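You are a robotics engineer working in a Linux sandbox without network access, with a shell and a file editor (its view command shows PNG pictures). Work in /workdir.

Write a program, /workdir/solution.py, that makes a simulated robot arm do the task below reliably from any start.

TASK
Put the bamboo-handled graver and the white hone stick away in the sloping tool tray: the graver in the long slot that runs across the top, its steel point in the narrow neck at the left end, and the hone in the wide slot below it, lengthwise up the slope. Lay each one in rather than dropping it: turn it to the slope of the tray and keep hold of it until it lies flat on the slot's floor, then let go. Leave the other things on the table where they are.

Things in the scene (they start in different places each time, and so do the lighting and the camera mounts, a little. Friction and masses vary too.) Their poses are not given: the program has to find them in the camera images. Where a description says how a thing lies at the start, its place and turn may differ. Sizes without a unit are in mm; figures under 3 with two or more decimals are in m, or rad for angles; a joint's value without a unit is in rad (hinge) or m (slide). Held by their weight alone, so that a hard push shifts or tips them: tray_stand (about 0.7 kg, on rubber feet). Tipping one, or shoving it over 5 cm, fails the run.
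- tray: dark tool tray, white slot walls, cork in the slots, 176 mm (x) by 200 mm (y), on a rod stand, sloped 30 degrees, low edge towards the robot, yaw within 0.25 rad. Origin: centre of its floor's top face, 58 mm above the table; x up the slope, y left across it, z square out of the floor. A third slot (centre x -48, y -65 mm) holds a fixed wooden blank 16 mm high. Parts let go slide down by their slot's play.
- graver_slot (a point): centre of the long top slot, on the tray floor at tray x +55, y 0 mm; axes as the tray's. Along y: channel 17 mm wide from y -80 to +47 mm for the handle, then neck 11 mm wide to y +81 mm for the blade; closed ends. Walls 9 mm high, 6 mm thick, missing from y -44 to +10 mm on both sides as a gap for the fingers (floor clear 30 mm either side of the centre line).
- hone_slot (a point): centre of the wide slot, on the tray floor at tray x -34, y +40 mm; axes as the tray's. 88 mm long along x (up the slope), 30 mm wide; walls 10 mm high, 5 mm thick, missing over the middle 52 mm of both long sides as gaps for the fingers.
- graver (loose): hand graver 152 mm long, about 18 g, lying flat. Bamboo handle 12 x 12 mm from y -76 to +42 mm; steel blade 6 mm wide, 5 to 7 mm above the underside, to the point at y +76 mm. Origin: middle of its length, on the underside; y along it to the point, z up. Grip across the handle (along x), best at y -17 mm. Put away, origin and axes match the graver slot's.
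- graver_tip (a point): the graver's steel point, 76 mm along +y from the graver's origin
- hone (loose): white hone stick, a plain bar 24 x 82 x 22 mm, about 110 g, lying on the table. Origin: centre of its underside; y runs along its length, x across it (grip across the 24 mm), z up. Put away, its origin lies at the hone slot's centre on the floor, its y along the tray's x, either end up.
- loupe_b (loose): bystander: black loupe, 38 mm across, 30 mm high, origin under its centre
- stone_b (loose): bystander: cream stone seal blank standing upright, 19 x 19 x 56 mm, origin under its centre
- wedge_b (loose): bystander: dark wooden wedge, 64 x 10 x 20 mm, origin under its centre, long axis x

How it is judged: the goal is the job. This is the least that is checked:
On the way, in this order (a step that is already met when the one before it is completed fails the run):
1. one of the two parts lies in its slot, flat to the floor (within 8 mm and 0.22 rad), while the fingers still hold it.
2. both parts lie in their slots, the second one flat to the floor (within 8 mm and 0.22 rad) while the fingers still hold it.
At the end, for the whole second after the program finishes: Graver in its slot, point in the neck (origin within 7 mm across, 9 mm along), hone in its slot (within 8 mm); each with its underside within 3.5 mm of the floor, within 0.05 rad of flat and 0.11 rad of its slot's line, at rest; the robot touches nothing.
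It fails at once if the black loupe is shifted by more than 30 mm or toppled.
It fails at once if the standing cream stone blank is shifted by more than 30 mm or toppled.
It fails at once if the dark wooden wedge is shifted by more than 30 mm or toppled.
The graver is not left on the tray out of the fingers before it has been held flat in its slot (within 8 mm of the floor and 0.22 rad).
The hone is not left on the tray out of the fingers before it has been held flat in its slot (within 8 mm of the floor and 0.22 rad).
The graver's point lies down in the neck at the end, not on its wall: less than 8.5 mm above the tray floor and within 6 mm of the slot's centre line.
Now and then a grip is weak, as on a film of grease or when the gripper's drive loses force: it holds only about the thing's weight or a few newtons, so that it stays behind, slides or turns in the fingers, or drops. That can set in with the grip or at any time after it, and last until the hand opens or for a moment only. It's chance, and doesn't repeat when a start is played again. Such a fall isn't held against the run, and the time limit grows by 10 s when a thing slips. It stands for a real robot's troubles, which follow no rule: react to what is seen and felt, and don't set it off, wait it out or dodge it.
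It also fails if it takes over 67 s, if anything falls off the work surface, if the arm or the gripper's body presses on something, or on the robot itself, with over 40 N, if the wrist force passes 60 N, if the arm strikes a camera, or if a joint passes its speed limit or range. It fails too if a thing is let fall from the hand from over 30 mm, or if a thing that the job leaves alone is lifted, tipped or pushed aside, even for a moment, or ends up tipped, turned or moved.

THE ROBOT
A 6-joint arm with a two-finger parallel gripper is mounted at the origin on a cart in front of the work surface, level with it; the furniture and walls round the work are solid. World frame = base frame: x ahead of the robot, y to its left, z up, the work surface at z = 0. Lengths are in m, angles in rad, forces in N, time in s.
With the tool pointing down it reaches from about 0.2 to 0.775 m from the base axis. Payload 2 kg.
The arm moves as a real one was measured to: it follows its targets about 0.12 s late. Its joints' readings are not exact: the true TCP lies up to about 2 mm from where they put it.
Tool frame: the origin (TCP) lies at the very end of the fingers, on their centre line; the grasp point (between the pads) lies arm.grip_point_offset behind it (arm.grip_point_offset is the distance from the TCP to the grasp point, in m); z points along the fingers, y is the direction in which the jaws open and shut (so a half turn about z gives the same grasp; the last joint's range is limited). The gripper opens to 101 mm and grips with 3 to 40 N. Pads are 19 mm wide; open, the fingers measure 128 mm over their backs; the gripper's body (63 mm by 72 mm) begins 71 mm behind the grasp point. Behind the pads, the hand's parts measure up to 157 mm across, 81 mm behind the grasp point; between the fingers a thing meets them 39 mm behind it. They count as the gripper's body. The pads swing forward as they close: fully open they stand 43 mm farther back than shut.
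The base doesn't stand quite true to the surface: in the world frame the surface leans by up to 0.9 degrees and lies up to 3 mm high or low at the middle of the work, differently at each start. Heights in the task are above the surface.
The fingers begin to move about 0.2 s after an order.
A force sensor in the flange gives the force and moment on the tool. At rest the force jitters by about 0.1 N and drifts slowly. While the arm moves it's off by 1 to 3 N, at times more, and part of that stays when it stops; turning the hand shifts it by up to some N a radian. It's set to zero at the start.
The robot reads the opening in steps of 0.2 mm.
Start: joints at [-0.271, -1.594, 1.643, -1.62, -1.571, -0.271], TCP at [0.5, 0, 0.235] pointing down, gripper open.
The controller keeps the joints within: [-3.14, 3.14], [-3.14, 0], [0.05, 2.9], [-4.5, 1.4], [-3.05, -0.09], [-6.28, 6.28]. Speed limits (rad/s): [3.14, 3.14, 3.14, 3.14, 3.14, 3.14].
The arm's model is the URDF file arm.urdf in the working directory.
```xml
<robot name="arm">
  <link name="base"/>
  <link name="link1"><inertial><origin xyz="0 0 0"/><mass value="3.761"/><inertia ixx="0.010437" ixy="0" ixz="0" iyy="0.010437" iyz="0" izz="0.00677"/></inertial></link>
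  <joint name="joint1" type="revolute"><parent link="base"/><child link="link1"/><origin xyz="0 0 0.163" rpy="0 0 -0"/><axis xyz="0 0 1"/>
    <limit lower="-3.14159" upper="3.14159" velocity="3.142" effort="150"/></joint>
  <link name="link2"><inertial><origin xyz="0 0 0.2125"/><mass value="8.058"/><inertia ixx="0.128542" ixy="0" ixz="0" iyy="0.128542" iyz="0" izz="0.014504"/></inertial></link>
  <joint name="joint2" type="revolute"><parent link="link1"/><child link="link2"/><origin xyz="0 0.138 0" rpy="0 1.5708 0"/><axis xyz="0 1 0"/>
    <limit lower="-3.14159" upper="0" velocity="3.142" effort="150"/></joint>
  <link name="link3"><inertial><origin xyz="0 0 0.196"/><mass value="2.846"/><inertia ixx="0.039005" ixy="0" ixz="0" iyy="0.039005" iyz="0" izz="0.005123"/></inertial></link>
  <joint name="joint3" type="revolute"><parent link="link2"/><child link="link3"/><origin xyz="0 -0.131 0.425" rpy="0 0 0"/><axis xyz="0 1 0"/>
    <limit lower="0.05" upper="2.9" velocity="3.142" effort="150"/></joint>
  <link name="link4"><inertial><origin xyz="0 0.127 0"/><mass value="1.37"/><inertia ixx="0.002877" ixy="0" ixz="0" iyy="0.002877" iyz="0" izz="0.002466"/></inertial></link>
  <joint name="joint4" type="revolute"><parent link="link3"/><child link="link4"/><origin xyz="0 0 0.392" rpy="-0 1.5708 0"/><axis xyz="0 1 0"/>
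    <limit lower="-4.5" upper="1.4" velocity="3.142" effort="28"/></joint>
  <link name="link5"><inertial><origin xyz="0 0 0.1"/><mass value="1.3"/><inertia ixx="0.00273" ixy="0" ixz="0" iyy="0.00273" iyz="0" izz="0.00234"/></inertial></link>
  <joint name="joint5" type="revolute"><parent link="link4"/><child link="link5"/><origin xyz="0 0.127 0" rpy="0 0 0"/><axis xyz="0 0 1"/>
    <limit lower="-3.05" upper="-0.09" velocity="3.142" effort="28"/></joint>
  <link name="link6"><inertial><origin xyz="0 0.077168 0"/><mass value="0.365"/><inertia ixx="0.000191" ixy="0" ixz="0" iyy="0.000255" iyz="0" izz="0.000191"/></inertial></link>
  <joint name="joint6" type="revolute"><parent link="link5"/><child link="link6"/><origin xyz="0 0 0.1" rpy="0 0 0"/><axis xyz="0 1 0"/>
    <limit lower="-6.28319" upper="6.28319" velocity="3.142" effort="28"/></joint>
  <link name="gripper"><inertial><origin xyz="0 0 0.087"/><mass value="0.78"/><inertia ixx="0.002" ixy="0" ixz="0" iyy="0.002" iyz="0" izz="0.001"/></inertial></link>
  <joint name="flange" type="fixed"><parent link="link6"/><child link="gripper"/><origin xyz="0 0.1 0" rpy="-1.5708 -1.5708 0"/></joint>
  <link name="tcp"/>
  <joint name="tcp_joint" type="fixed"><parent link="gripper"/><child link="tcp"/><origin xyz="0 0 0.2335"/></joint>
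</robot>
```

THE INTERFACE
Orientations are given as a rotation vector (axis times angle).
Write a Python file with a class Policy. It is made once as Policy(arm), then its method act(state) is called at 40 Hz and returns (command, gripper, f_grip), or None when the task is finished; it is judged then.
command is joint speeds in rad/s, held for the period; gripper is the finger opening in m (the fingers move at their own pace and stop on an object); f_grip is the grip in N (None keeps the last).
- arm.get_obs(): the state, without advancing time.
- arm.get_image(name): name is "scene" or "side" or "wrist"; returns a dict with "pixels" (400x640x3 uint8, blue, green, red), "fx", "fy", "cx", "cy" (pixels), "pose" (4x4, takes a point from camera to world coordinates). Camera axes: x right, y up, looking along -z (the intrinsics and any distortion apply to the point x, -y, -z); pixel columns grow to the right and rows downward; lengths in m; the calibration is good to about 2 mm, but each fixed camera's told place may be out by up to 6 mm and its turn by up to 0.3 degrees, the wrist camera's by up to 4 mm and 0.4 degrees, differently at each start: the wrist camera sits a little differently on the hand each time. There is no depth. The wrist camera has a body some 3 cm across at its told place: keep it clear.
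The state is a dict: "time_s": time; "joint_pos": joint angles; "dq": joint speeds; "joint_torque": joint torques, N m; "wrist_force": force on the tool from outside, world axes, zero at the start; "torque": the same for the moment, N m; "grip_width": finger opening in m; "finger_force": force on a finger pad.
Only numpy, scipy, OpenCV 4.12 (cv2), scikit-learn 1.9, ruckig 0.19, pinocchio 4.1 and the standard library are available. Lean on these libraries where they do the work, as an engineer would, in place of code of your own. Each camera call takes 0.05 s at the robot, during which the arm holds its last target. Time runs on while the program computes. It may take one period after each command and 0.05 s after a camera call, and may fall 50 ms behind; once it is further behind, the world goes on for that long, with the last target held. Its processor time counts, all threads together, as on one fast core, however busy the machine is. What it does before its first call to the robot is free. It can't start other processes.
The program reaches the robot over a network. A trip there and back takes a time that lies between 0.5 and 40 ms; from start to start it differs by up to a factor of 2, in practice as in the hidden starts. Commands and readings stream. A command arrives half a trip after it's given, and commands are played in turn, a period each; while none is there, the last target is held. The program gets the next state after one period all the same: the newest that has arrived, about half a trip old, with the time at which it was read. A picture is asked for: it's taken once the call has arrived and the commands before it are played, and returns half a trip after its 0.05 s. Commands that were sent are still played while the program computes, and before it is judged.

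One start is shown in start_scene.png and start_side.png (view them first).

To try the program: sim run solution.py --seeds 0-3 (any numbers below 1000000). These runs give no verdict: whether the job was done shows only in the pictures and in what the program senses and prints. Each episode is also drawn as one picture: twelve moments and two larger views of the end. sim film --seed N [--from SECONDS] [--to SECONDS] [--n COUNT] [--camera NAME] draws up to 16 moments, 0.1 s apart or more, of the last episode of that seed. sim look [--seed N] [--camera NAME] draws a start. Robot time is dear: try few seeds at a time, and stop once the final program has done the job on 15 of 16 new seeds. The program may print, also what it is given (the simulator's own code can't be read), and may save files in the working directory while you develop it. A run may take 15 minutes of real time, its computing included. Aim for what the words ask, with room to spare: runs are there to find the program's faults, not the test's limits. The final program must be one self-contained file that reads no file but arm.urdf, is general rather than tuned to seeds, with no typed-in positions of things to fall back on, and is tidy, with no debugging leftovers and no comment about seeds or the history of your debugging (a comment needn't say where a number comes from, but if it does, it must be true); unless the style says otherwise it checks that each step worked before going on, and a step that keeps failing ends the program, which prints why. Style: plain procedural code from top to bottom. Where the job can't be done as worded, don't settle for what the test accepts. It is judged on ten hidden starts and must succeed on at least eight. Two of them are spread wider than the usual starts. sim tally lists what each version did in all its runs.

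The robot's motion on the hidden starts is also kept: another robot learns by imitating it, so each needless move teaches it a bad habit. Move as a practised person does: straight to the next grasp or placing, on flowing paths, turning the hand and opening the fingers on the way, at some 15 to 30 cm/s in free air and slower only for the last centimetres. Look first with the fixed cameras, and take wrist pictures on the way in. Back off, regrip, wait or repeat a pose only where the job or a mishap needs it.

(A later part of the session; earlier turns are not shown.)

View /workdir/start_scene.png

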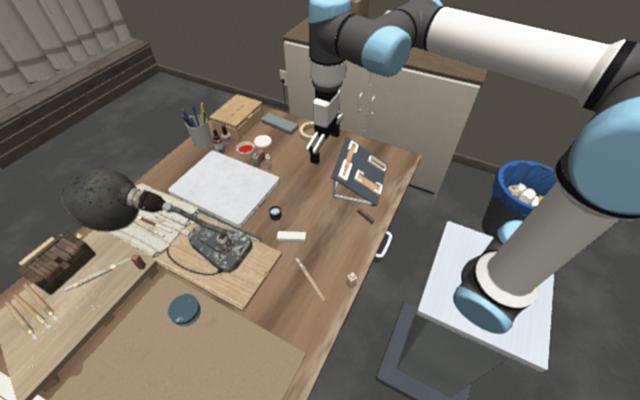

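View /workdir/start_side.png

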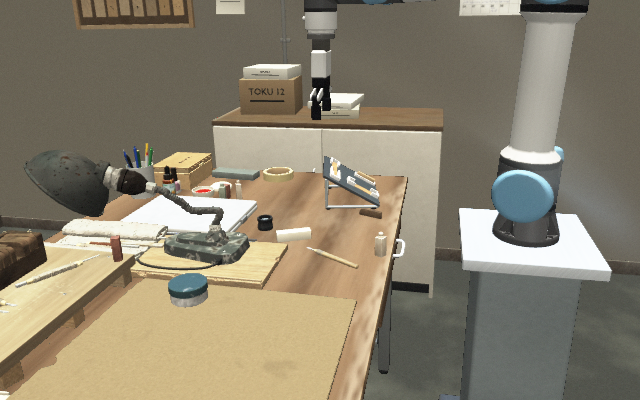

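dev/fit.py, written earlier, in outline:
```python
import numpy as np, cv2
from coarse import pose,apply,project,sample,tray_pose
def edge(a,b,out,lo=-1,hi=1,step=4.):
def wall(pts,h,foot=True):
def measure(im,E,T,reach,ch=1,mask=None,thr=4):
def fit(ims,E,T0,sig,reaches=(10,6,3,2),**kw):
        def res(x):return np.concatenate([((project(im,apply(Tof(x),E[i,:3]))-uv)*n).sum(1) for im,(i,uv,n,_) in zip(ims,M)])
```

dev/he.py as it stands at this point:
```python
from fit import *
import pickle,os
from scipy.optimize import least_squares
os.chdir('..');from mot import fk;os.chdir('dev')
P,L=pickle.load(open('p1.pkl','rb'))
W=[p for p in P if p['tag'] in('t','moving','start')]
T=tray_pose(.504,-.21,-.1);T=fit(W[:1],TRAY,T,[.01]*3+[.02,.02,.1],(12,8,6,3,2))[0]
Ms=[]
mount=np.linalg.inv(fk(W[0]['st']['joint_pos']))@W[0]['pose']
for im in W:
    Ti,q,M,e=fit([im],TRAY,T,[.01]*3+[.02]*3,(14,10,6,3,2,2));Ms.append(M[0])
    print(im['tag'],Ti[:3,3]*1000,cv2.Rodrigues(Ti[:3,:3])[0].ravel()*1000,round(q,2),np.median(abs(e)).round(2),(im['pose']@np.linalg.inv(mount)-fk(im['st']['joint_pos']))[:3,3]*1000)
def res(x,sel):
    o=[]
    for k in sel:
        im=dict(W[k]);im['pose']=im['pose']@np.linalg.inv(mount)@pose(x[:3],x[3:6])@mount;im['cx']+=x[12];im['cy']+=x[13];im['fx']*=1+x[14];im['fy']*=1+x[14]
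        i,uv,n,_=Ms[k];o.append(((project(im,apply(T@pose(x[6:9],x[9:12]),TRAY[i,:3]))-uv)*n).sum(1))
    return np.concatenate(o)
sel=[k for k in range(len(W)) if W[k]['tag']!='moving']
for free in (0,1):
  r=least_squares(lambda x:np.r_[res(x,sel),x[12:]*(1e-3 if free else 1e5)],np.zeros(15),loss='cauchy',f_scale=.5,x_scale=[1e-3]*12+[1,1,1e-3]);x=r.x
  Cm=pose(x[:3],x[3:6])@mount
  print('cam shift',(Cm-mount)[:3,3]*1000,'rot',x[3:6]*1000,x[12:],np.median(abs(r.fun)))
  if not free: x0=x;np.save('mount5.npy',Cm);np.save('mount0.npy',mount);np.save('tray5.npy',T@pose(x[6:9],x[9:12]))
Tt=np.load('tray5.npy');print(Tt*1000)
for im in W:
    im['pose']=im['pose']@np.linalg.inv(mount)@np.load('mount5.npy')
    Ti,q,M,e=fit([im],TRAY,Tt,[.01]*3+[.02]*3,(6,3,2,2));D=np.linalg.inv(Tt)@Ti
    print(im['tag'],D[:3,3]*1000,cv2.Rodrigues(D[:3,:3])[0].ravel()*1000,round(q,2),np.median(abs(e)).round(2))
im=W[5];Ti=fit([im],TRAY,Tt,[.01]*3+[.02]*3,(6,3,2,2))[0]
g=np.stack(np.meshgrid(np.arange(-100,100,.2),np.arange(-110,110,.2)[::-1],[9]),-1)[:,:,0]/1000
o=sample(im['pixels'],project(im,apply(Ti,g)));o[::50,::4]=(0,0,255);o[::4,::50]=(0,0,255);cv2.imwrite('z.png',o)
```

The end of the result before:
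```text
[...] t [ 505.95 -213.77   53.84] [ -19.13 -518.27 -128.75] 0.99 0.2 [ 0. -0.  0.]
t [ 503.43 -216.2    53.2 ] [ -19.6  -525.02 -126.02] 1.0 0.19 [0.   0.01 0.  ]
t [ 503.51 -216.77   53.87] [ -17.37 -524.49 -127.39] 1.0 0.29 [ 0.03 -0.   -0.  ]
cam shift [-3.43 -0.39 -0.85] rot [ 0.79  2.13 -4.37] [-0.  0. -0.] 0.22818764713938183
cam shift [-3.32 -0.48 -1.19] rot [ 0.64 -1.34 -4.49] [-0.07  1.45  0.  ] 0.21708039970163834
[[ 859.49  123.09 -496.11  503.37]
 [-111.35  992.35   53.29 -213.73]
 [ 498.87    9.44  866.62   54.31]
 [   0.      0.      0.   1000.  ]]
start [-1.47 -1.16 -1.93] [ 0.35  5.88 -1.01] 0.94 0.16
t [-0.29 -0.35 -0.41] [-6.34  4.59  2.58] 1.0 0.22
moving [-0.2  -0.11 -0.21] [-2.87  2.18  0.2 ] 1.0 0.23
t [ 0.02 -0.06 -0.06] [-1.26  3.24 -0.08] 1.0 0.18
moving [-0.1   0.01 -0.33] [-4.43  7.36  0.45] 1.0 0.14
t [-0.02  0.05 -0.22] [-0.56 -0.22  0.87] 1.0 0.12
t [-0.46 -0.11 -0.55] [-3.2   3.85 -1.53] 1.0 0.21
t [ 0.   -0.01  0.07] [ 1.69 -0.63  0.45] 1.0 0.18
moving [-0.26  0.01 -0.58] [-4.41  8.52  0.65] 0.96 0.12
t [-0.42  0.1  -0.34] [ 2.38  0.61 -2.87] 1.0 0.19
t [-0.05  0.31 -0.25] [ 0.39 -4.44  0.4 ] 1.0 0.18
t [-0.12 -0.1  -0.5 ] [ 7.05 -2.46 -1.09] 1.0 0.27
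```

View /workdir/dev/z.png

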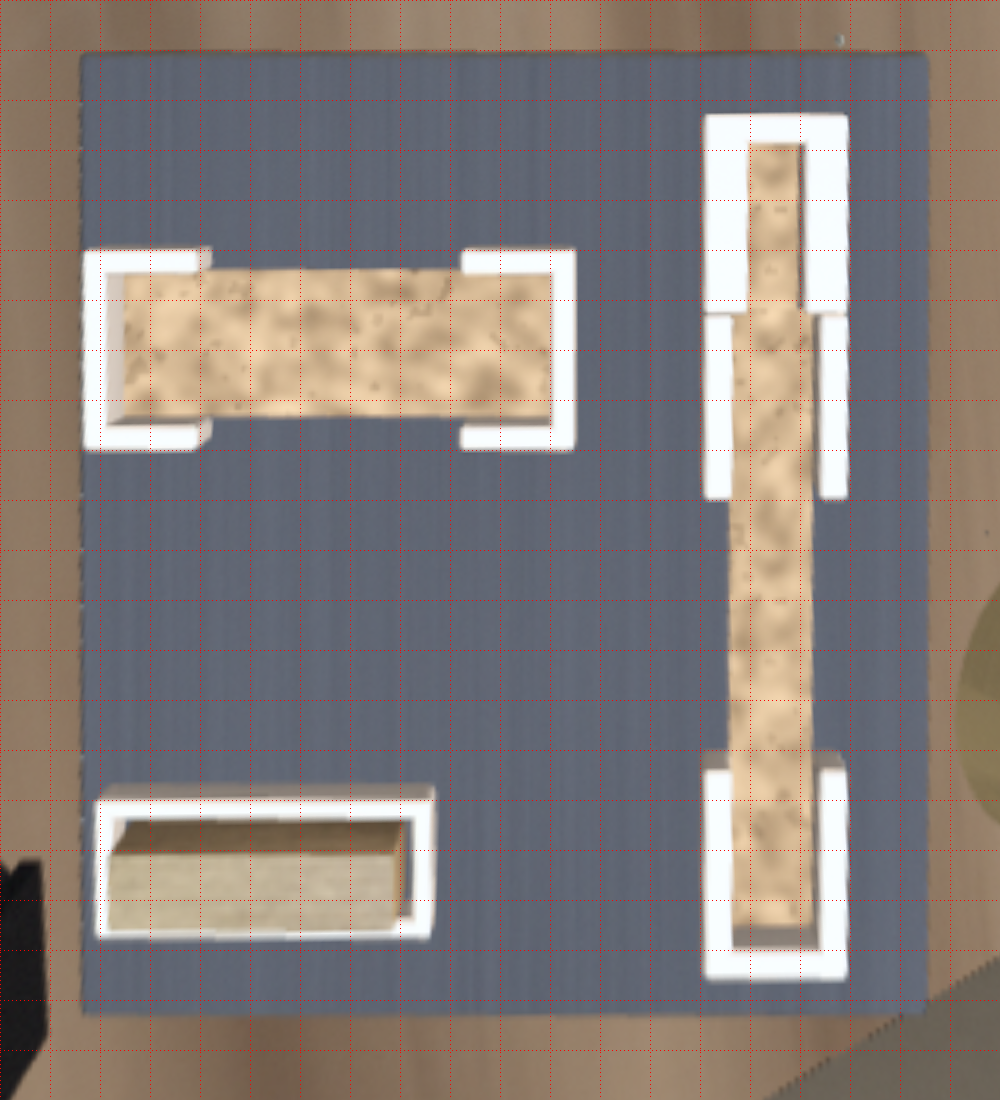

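```bash
cd /workdir/dev; cat > hand1.py <<'E'
from fit import *
import pickle
P,L=pickle.load(open('p1.pkl','rb'))
m5,m0=np.load('mount5.npy'),np.load('mount0.npy')
W=[p for p in P if p['tag'] in('t','moving','start')]
avg=np.mean([w['pixels'] for w in W],0)
o=(255*(avg[240:400]/255.)**.6).astype('u1');f=6
a=cv2.resize(o,None,fx=f,fy=f,interpolation=cv2.INTER_CUBIC)
for u in range(0,640,10):
    for v in range(240,400,10):cv2.circle(a,(u*f+2,(v-240)*f+2),1,(0,0,255),-1)
    if u%20==0:cv2.putText(a,str(u),(u*f-10,12),0,.4,(0,0,255))
cv2.imwrite('z.png',np.vstack([a[:,:1920],a[:,1920:]]))
im=dict(W[0]);im['pose']=m5
for y in(50.4,-50.4):
  print(project(im,np.array([[9.5,y,-43],[-9.5,y,-43],[-9.5,y,-73],[9.5,y,-73]])/1000))
E
python hand1.py
```

View /workdir/dev/z.png

```text
[[418.02 253.86]
 [412.95 292.79]
 [432.57 346.19]
 [439.94 302.07]]
[[165.67 252.68]
 [172.67 291.68]
 [143.15 344.87]
 [132.82 300.65]]
```

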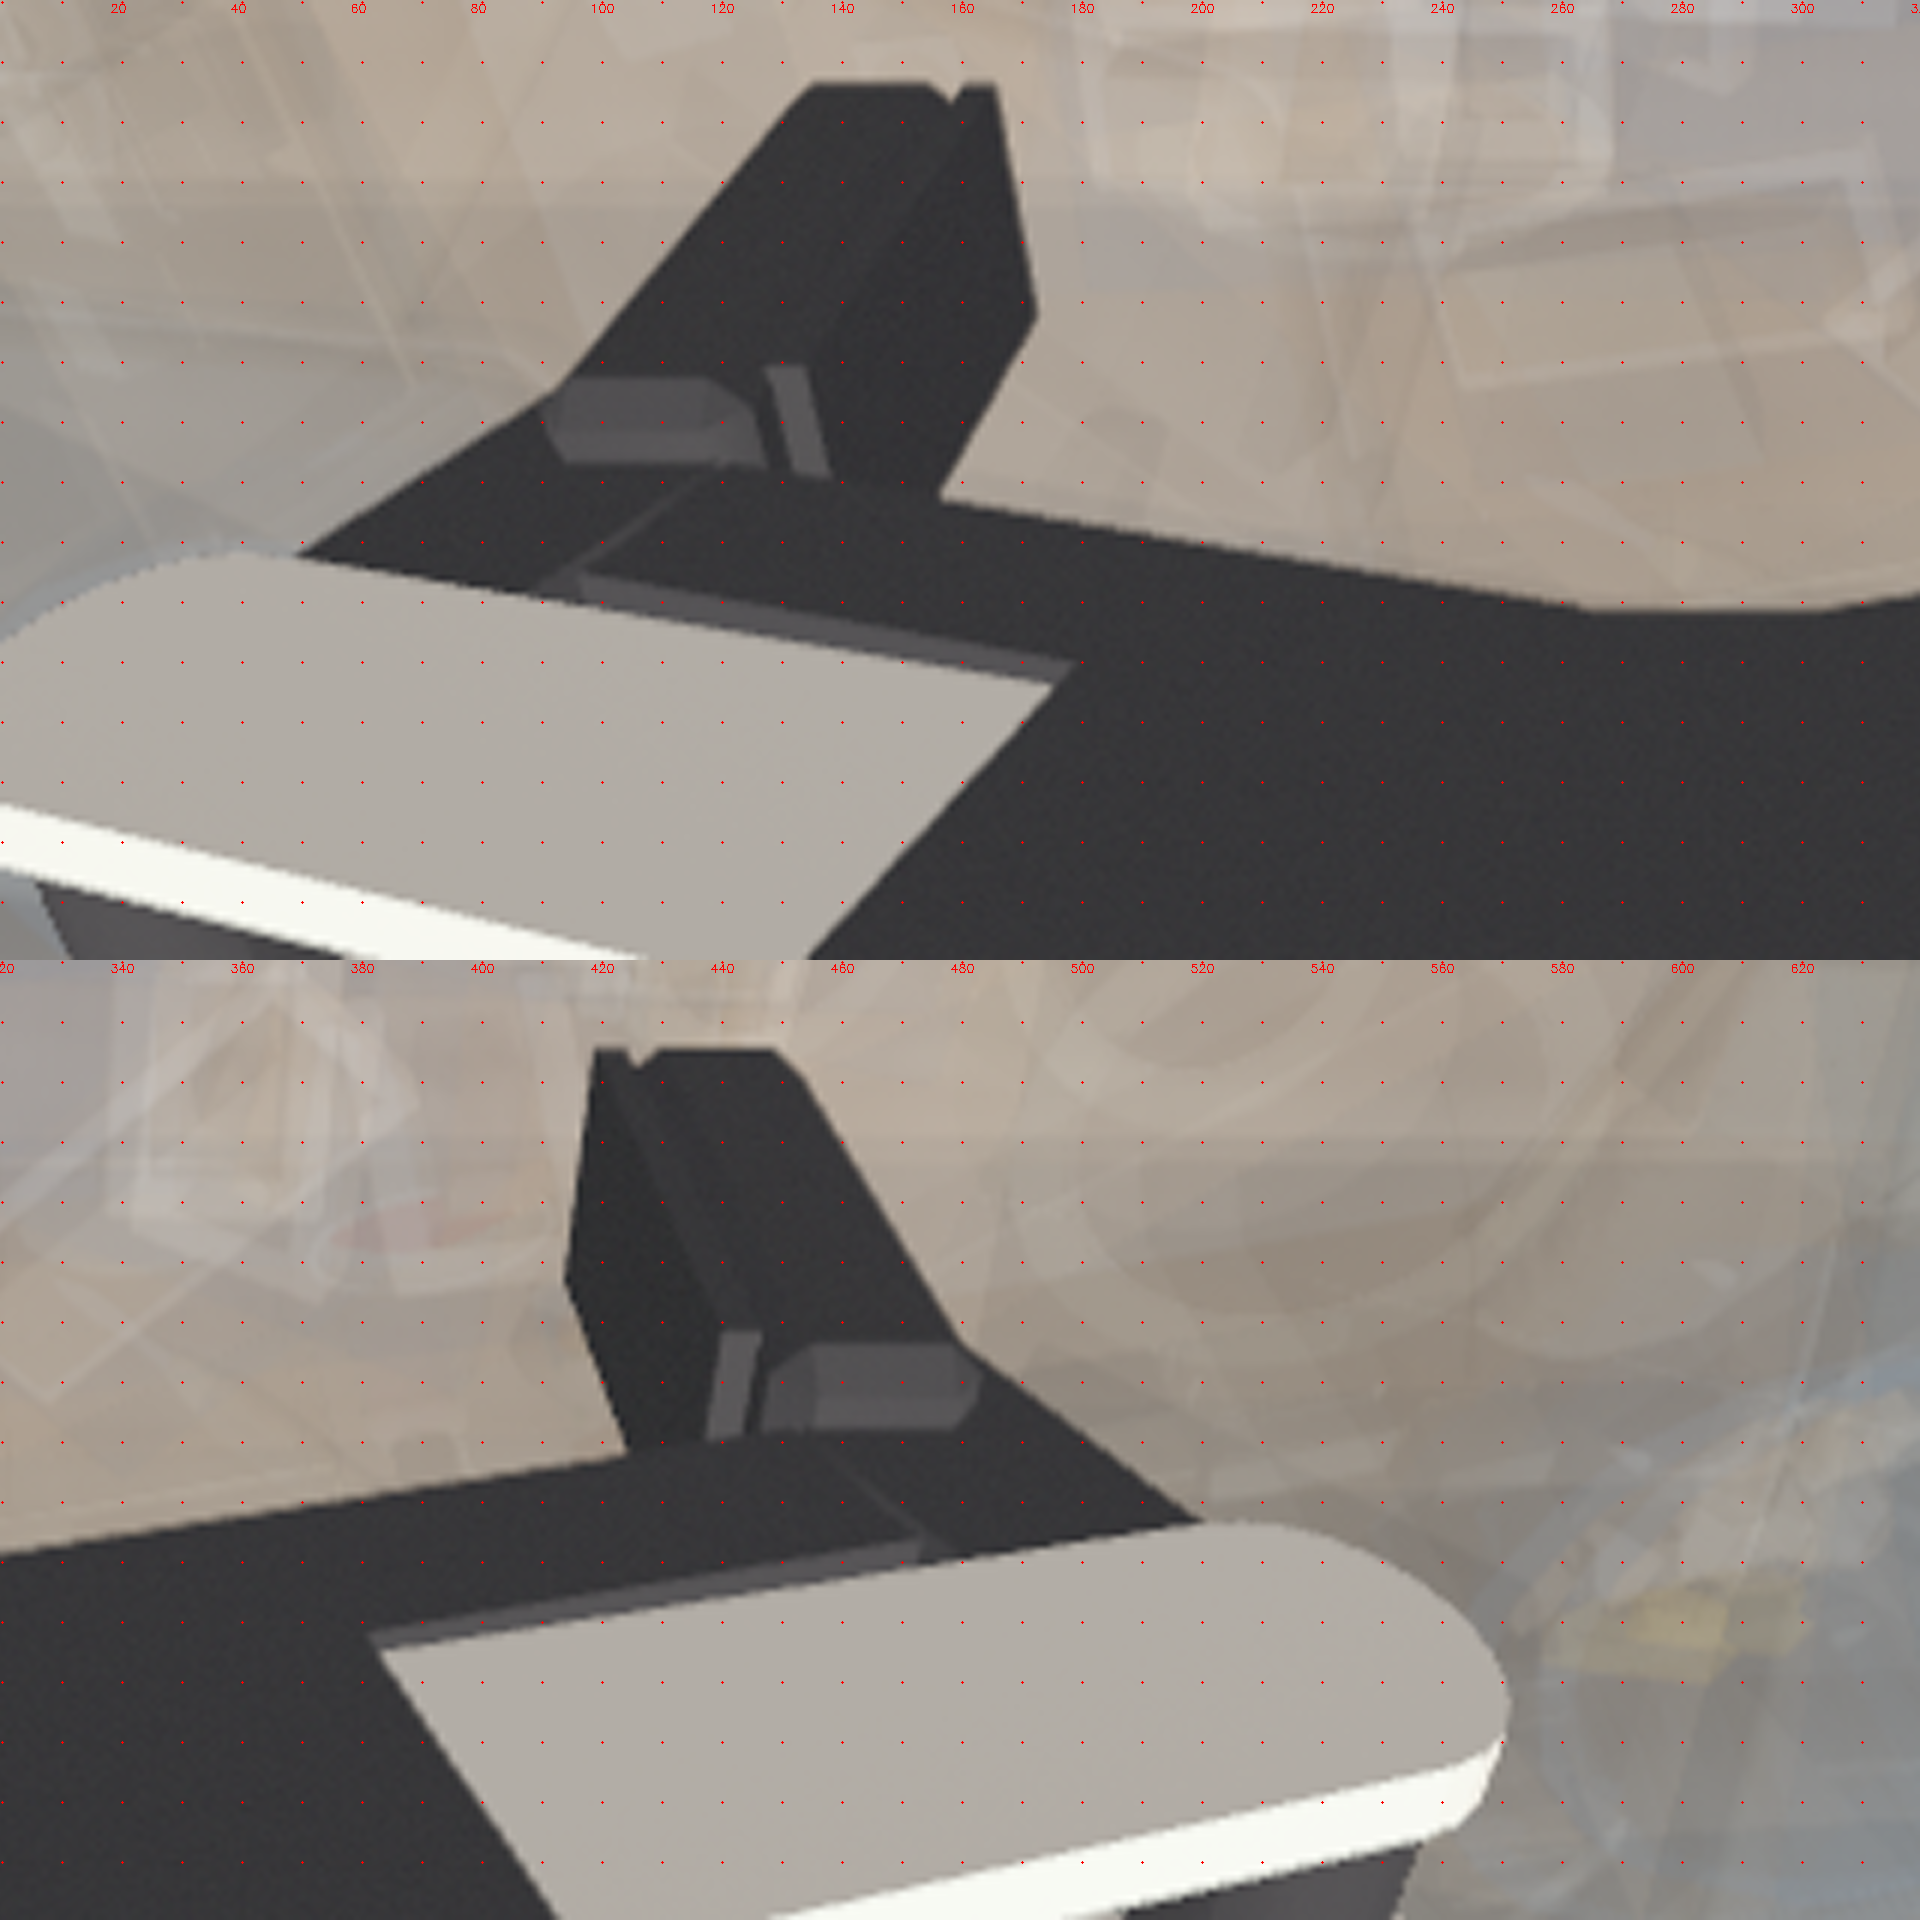

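```bash
cd /workdir/dev; cat > hand2.py <<'E'
from fit import *
import pickle
from scipy.optimize import least_squares
P,L=pickle.load(open('p1.pkl','rb'))
m5,m0=np.load('mount5.npy'),np.load('mount0.npy')
im5=dict(P[0]);im5['pose']=m5
def tri(r,l):
    return least_squares(lambda p:np.r_[project(im5,p/1000)-l,project(im5,p*[1,-1,1]/1000)-r],[0,40,-60.]).x
tipo,tipi=tri((135,253.5),(448.5,254.3)),tri((154,253.5),(429.5,254.3))
o1,o2=tri((130,258.3),(453,258.5)),tri((94,302),(479.5,303))
c1,c2=tri((49,332),(520,333.5)),tri((175,353.6),(382.5,354.8));c3=tri((140,392),(408,393.5))
for p in(tipo,tipi,o1,o2,c1,c2,c3):print(p)
V0=np.array([[9.5,50.4,-43],[-9.5,50.4,-43],[-9.5,50.4,-57],[9.5,53,-43],[9.5,62,-43],[9.5,64,-46],[9.5,64,-70],c1+.1*(c2-c1),c2,c3])
def model(V):
    E=[]
    for s in(1,-1):
        U=V*[1,s,1]
        for a,b,o in((0,1,(0,s,0)),(1,2,(0,s,0)),(3,4,(0,0,-1)),(5,6,(0,-s,0)),(7,8,(0,0,1)),(8,9,(0,-s,0))):
            A,B=U[a],U[b];n=8;t=np.linspace(.12,.88,n)
            E.append(np.hstack([(A+np.outer(t,B-A))/1000,np.tile(np.r_[(B-A)/np.linalg.norm(B-A),o,-1,1],(n,1))]))
    return np.vstack(E)
ims=[pickle.load(open(f's{i}.pkl','rb'))['wrist'] for i in range(19)]
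for im in ims:im['pose']=m0;im['pixels']=(np.log(im['pixels']+8.)*50).astype('f4')*0+np.sqrt(im['pixels']*255.)
V=V0.copy();Ts=[np.eye(4)]*19
for it in range(3):
    E=model(V);R=[fit([im],E,np.eye(4),[.003]*3+[.004]*3,(18,12,8,4,3,2)) for im in ims]
    print([round(r[1],2) for r in R])
    def res(x):
        U=V0+x[:30].reshape(10,3);E=model(U);o=[x[:30]/np.r_[[.02]*8,1,[.5]*12,[3]*9]]
        for k,(im,r) in enumerate(zip(ims,R)):
            y=x[30+6*k:36+6*k];i,uv,n,_=r[2][0];T=m0@np.linalg.inv(pose(y[:3]/1000,y[3:]/1000))@np.linalg.inv(m0)
            o+=[((project(im,apply(T,E[i,:3]))-uv)*n).sum(1)/.6,y/[2.5,2.5,2.5,4,4,4]]
        return np.concatenate(o)
    x=np.zeros(30+6*19)
    for k,r in enumerate(R):
        D=np.linalg.inv(m0)@np.linalg.inv(r[0])@m0;x[30+6*k:36+6*k]=np.r_[D[:3,3],cv2.Rodrigues(D[:3,:3])[0].ravel()]*1000
    s=least_squares(res,x,loss='soft_l1',max_nfev=15);V=V0+s.x[:30].reshape(10,3)
print(V);Y=s.x[30:].reshape(19,6);print(np.hstack([Y[:,:3]@m0[:3,:3].T,Y[:,3:]@m0[:3,:3].T]),Y.mean(0));np.save('V.npy',V)
cv2.imwrite('z.png',np.vstack([draw(ims[k],model(V),R[k][0],f=3)[720:] for k in(0,5,12)]))
E
python hand2.py
```

View /workdir/dev/z.png

```text
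[  9.53  62.41 -43.53]
[  9.56  54.83 -43.58]
[  8.66  63.7  -45.48]
[  8.04  64.13 -71.75]
[  4.99  73.1  -82.51]
[ 13.14  27.19 -99.23]
[  13.46   31.24 -111.28]
[np.float64(0.72), np.float64(0.78), np.float64(0.76), np.float64(0.75), np.float64(0.81), np.float64(0.81), np.float64(0.75), np.float64(0.77), np.float64(0.75), np.float64(0.8), np.float64(0.78), np.float64(0.78), np.float64(0.75), np.float64(0.79), np.float64(0.74), np.float64(0.73), np.float64(0.78), np.float64(0.78), np.float64(0.71)]
[np.float64(1.0), np.float64(0.99), np.float64(0.99), np.float64(1.0), np.float64(1.0), np.float64(0.99), np.float64(0.99), np.float64(0.98), np.float64(0.99), np.float64(1.0), np.float64(0.99), np.float64(0.99), np.float64(0.98), np.float64(1.0), np.float64(1.0), np.float64(0.99), np.float64(0.99), np.float64(1.0), np.float64(0.99)]
[np.float64(1.0), np.float64(0.99), np.float64(0.99), np.float64(1.0), np.float64(1.0), np.float64(0.99), np.float64(1.0), np.float64(0.98), np.float64(0.99), np.float64(1.0), np.float64(0.99), np.float64(0.99), np.float64(0.98), np.float64(1.0), np.float64(1.0), np.float64(0.99), np.float64(0.99), np.float64(1.0), np.float64(0.99)]
[[   9.5    50.41  -43.  ]
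 [  -9.5    50.4   -43.  ]
 [  -9.5    50.4   -57.  ]
 [   9.25   53.01  -43.21]
 [   9.57   62.    -43.07]
 [   8.35   63.84  -46.  ]
 [   8.09   64.08  -70.  ]
 [   8.87   69.27  -86.61]
 [  12.9    27.08  -98.46]
 [  13.53   31.4  -111.21]]
[[ 1.05 -0.9   3.21 -5.34  1.06  1.91]
 [-1.5   0.4   3.25 -2.92  2.52  0.75]
 [ 2.15  0.59  1.67  3.57  1.02 -1.3 ]
 [ 0.55  3.7   2.6  -1.1   1.01  3.38]
 [-1.22  0.99 -1.41 -1.64  1.1   4.51]
 [-3.18 -0.24 -0.17  0.9  -0.94 -2.28]
 [-1.29 -0.48  4.57 -2.28  1.84  2.15]
 [-1.17  2.56  2.49  1.15  3.35  5.23]
 [-0.09  2.59  2.7   4.35  1.71 -1.52]
 [-0.38 -0.5   3.27  1.4  -4.81  1.36]
 [ 1.8   3.14  0.25 -3.2   0.15  1.98]
 [-2.59  0.66  3.97 -2.63  1.98 -1.48]
 [ 2.51  0.54  0.92  5.61  0.28  1.44]
 [-0.5  -0.67  3.91  3.42 -3.76  1.13]
 [ 0.94 -0.41  2.86 -2.37 -0.94  0.16]
 [ 0.92  1.88  4.17  2.71  0.44  0.61]
 [-3.44  1.68  4.02  3.62 -0.04 -2.77]
 [ 0.57  2.69  2.25  1.24 -2.81 -3.61]
 [ 0.98  0.12  4.76  0.94  1.24 -2.38]] [ 0.97  0.87 -2.45  0.23  0.56 -0.29]
[ WARN:0@7.427] global loadsave.cpp:1063 imwrite_ Unsupported depth image for selected encoder is fallbacked to CV_8U.
```

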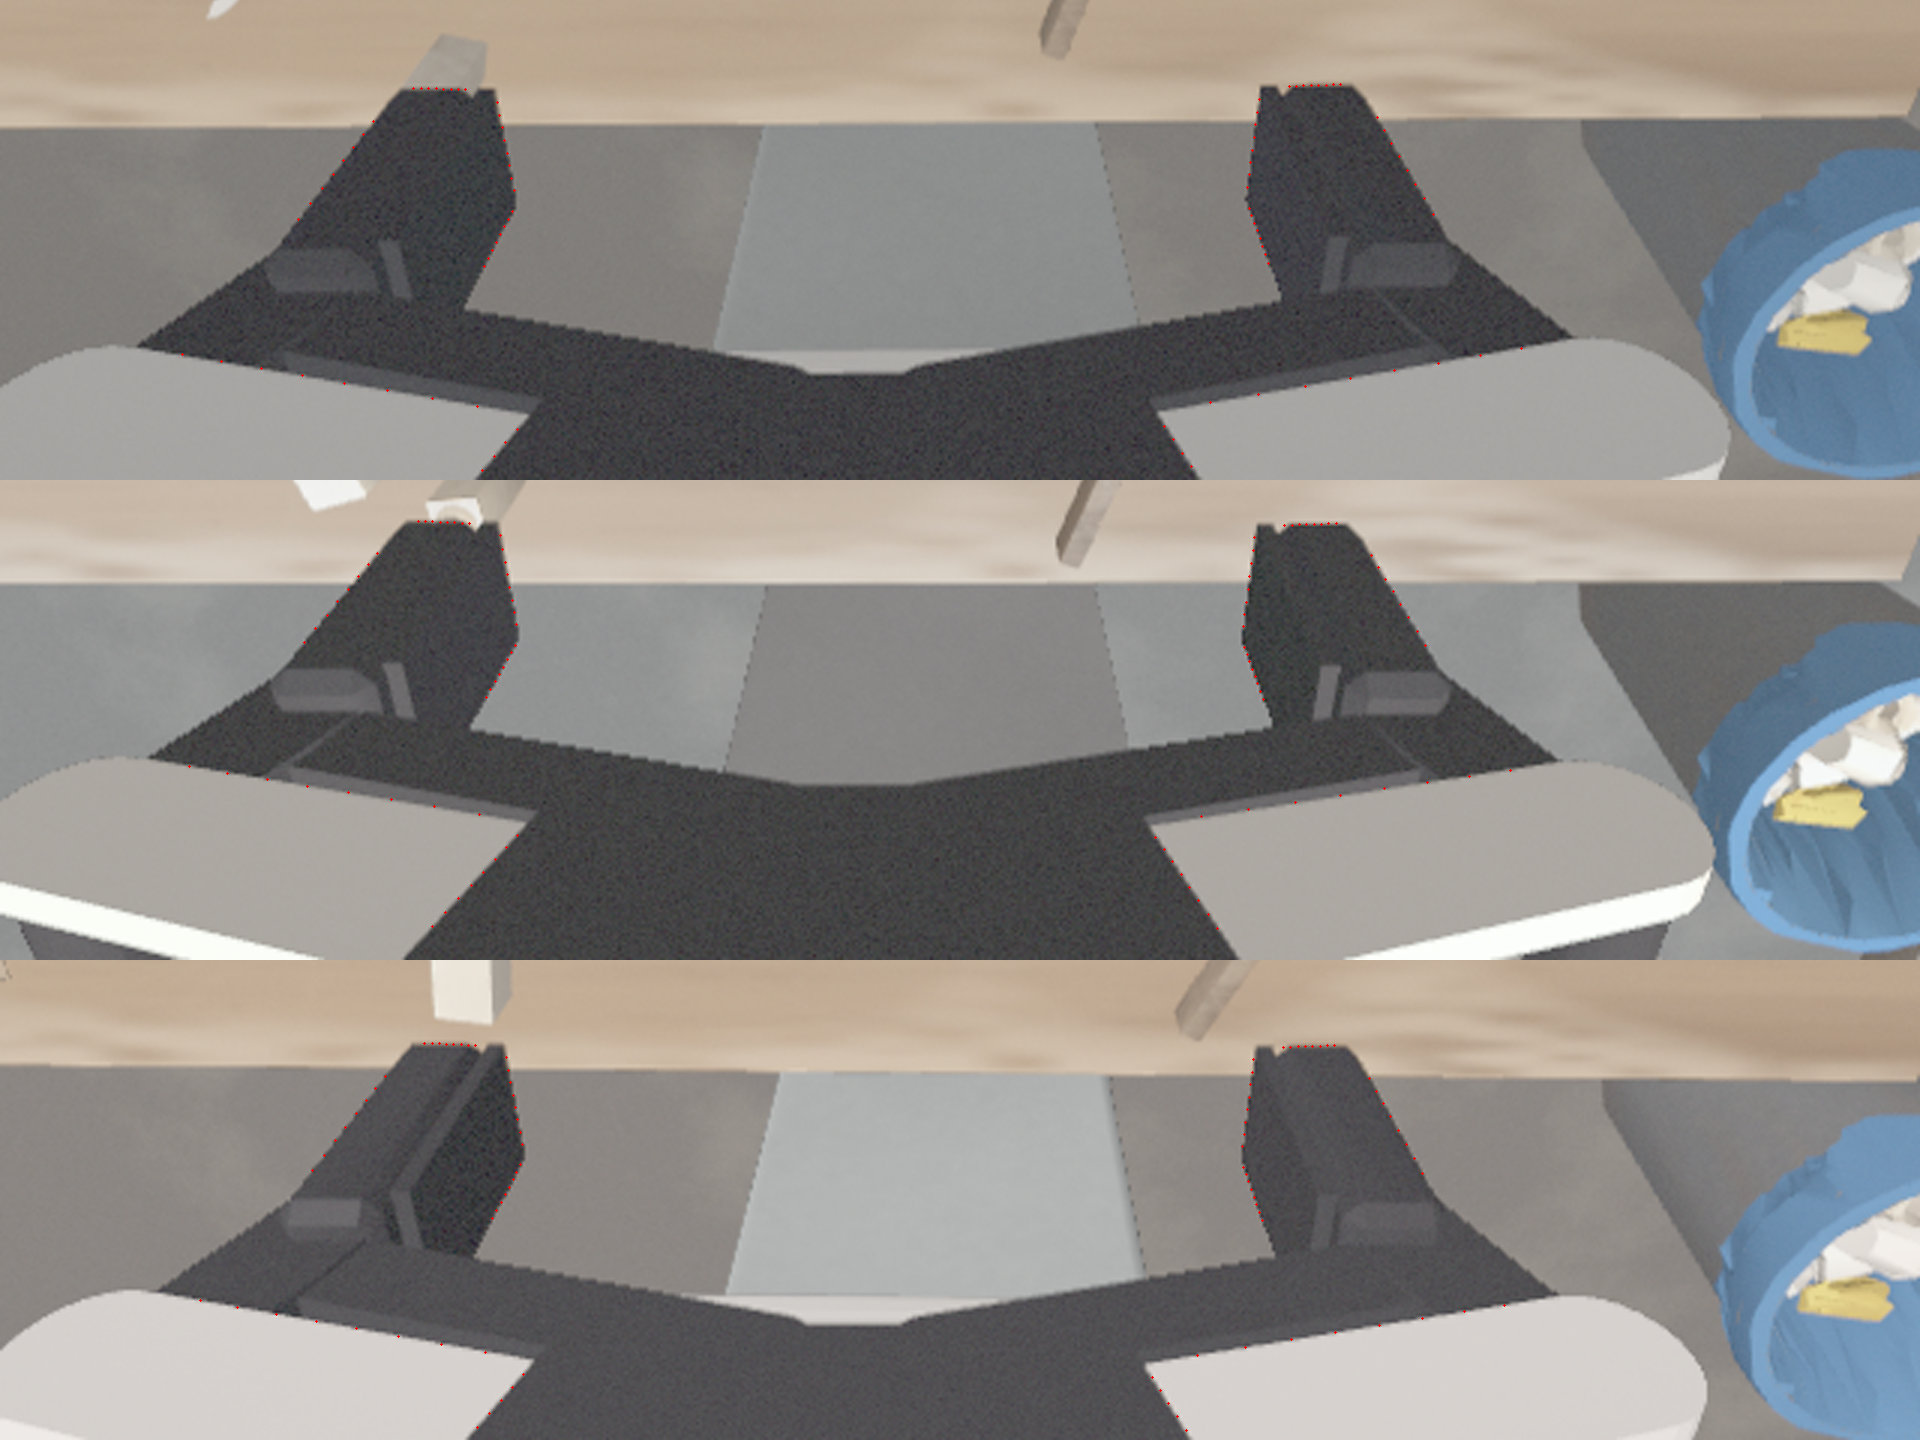

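```bash
cd /workdir/dev; cat > gr.py <<'E'
from fit import *
import pickle
from scipy.optimize import least_squares
P,L=pickle.load(open('p1.pkl','rb'))
m5,m0=np.load('mount5.npy'),np.load('mount0.npy')
W=[p for p in P if p['tag']!='sideopen']
for im in W: im['pose']=im['pose']@np.linalg.inv(m0)@m5
G=np.vstack([edge((s*5,-70,6),(s*5,10,6),(s,0,0)) for s in(1,-1)]+[edge((-2.5,-76,6),(2.5,-76,6),(0,-1,0),step=1),edge((3,66,6),(0,76,6),(1,0,0),step=1),edge((-3,66,6),(0,76,6),(-1,0,0),step=1)])
T=pose((.474,-.0146,-.002),(0,0,-.489-np.pi/2))
S=[W[k] for k in(2,8,9,10,11,17)]
T,q,M,e=fit(S,G,T,[.005,.005,.005,.01,.001,.05],(8,5,3,2,2));print(T[:3,3]*1000,q)
g=np.stack(np.meshgrid(np.arange(-85,85,.1),np.arange(-10,10,.1),[6]),-1)[:,:,0][...,[1,0,2]]/1000
O=[]
for im in S:
    o=sample(im['pixels'],project(im,apply(T,g)));o[::50,::4]=(0,0,255);o[::4,::50]=(0,0,255);O.append(o)
for u in range(50,1700,100):cv2.putText(O[0],str(u//10-85),(u-10,12),0,.45,(0,0,0))
H=wall([(12,-41),(12,41),(-12,41),(-12,-41),(12,-41)],22,False)
Th=pose((.405,.241,0),(0,0,.3-np.pi/2));Th,q,M,e=fit([W[0],W[1]],H,Th,[.005,.005,.005,.01,.01,.1],(8,5,3,2,2));print(Th[:3,3]*1000,q,e)
for im in W[:2]:
    o=sample(im['pixels'],project(im,apply(Th,g*[1.5,1,0]+[0,0,.022])));o[::50,::4]=(0,0,255);o[::4,::50]=(0,0,255);O.append(o)
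cv2.imwrite('z.png',np.vstack(O))
for im in W[1:10]:
    w=im['st']['grip_width']*500;im=dict(im);im['pose']=m5
    E=np.vstack([x for s in(1,-1) for x in(edge((9.5,s*(w+4),0),(9.5,s*(w+11),0),(0,0,-1),step=1),edge((8.2,s*(w+13.5),-4),(8.2,s*(w+13.5),-24),(0,-s,0)))])
    d=55*(np.sqrt(1-(3/55)**2)-np.sqrt(1-((w+3)/55)**2))
    print(2*w,round(d,1),fit([im],E,pose((0,0,-d/1000)),[1e-5,.002,.005,1e-5,1e-5,1e-5],(6,4,2,2))[0][:3,3]*1000)
E
python gr.py
```

View /workdir/dev/z.png

```text
[474.82 -15.59   0.18] 0.7871794871794872
[397.23 239.09  -0.6 ] 0.9130434782608695 [-0.12  0.04 -0.02  0.12  0.15  0.05  0.01  0.22  0.31  0.11  0.    0.09  0.19  0.14  0.12  0.07  0.14  0.05  0.11  0.21  0.01  0.1   0.2   0.06  0.1   0.12  0.14 -0.01
  0.1  -0.01  0.06  0.13  0.19 -0.04  0.08  0.14  0.09  0.29  0.11  0.22  0.98  0.75  0.85  0.93  0.97  0.91  0.2   0.15  0.05  0.06  0.11  0.13 -0.05 -0.03  0.01  0.1
  0.1   0.21  0.22  0.22  0.13  0.04  0.04  0.01 -0.22 -0.2   1.    1.13  1.11  1.19  1.08  0.79  0.96  1.06  1.02  1.14  0.78  0.85  0.89  0.89  0.95  0.81  0.74  0.69
  0.73  0.79 -0.17 -0.11 -0.09 -0.08 -0.05 -0.02]
44.00000000000001 5.9 [ 0.    0.06 -5.71]
30.000000000000004 2.9 [ 0.    0.05 -2.38]
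30.000000000000004 2.9 [ 0.    0.06 -2.37]
-0.0 0.0 [-0.    0.01  0.38]
12.0 0.7 [ 0.    0.03 -0.12]
24.0 2.0 [ 0.    0.04 -1.72]
60.00000000000001 10.9 [  0.     0.06 -10.88]
80.0 20.6 [  0.     0.12 -20.82]
100.8 41.7 [  0.     0.18 -43.21]
```

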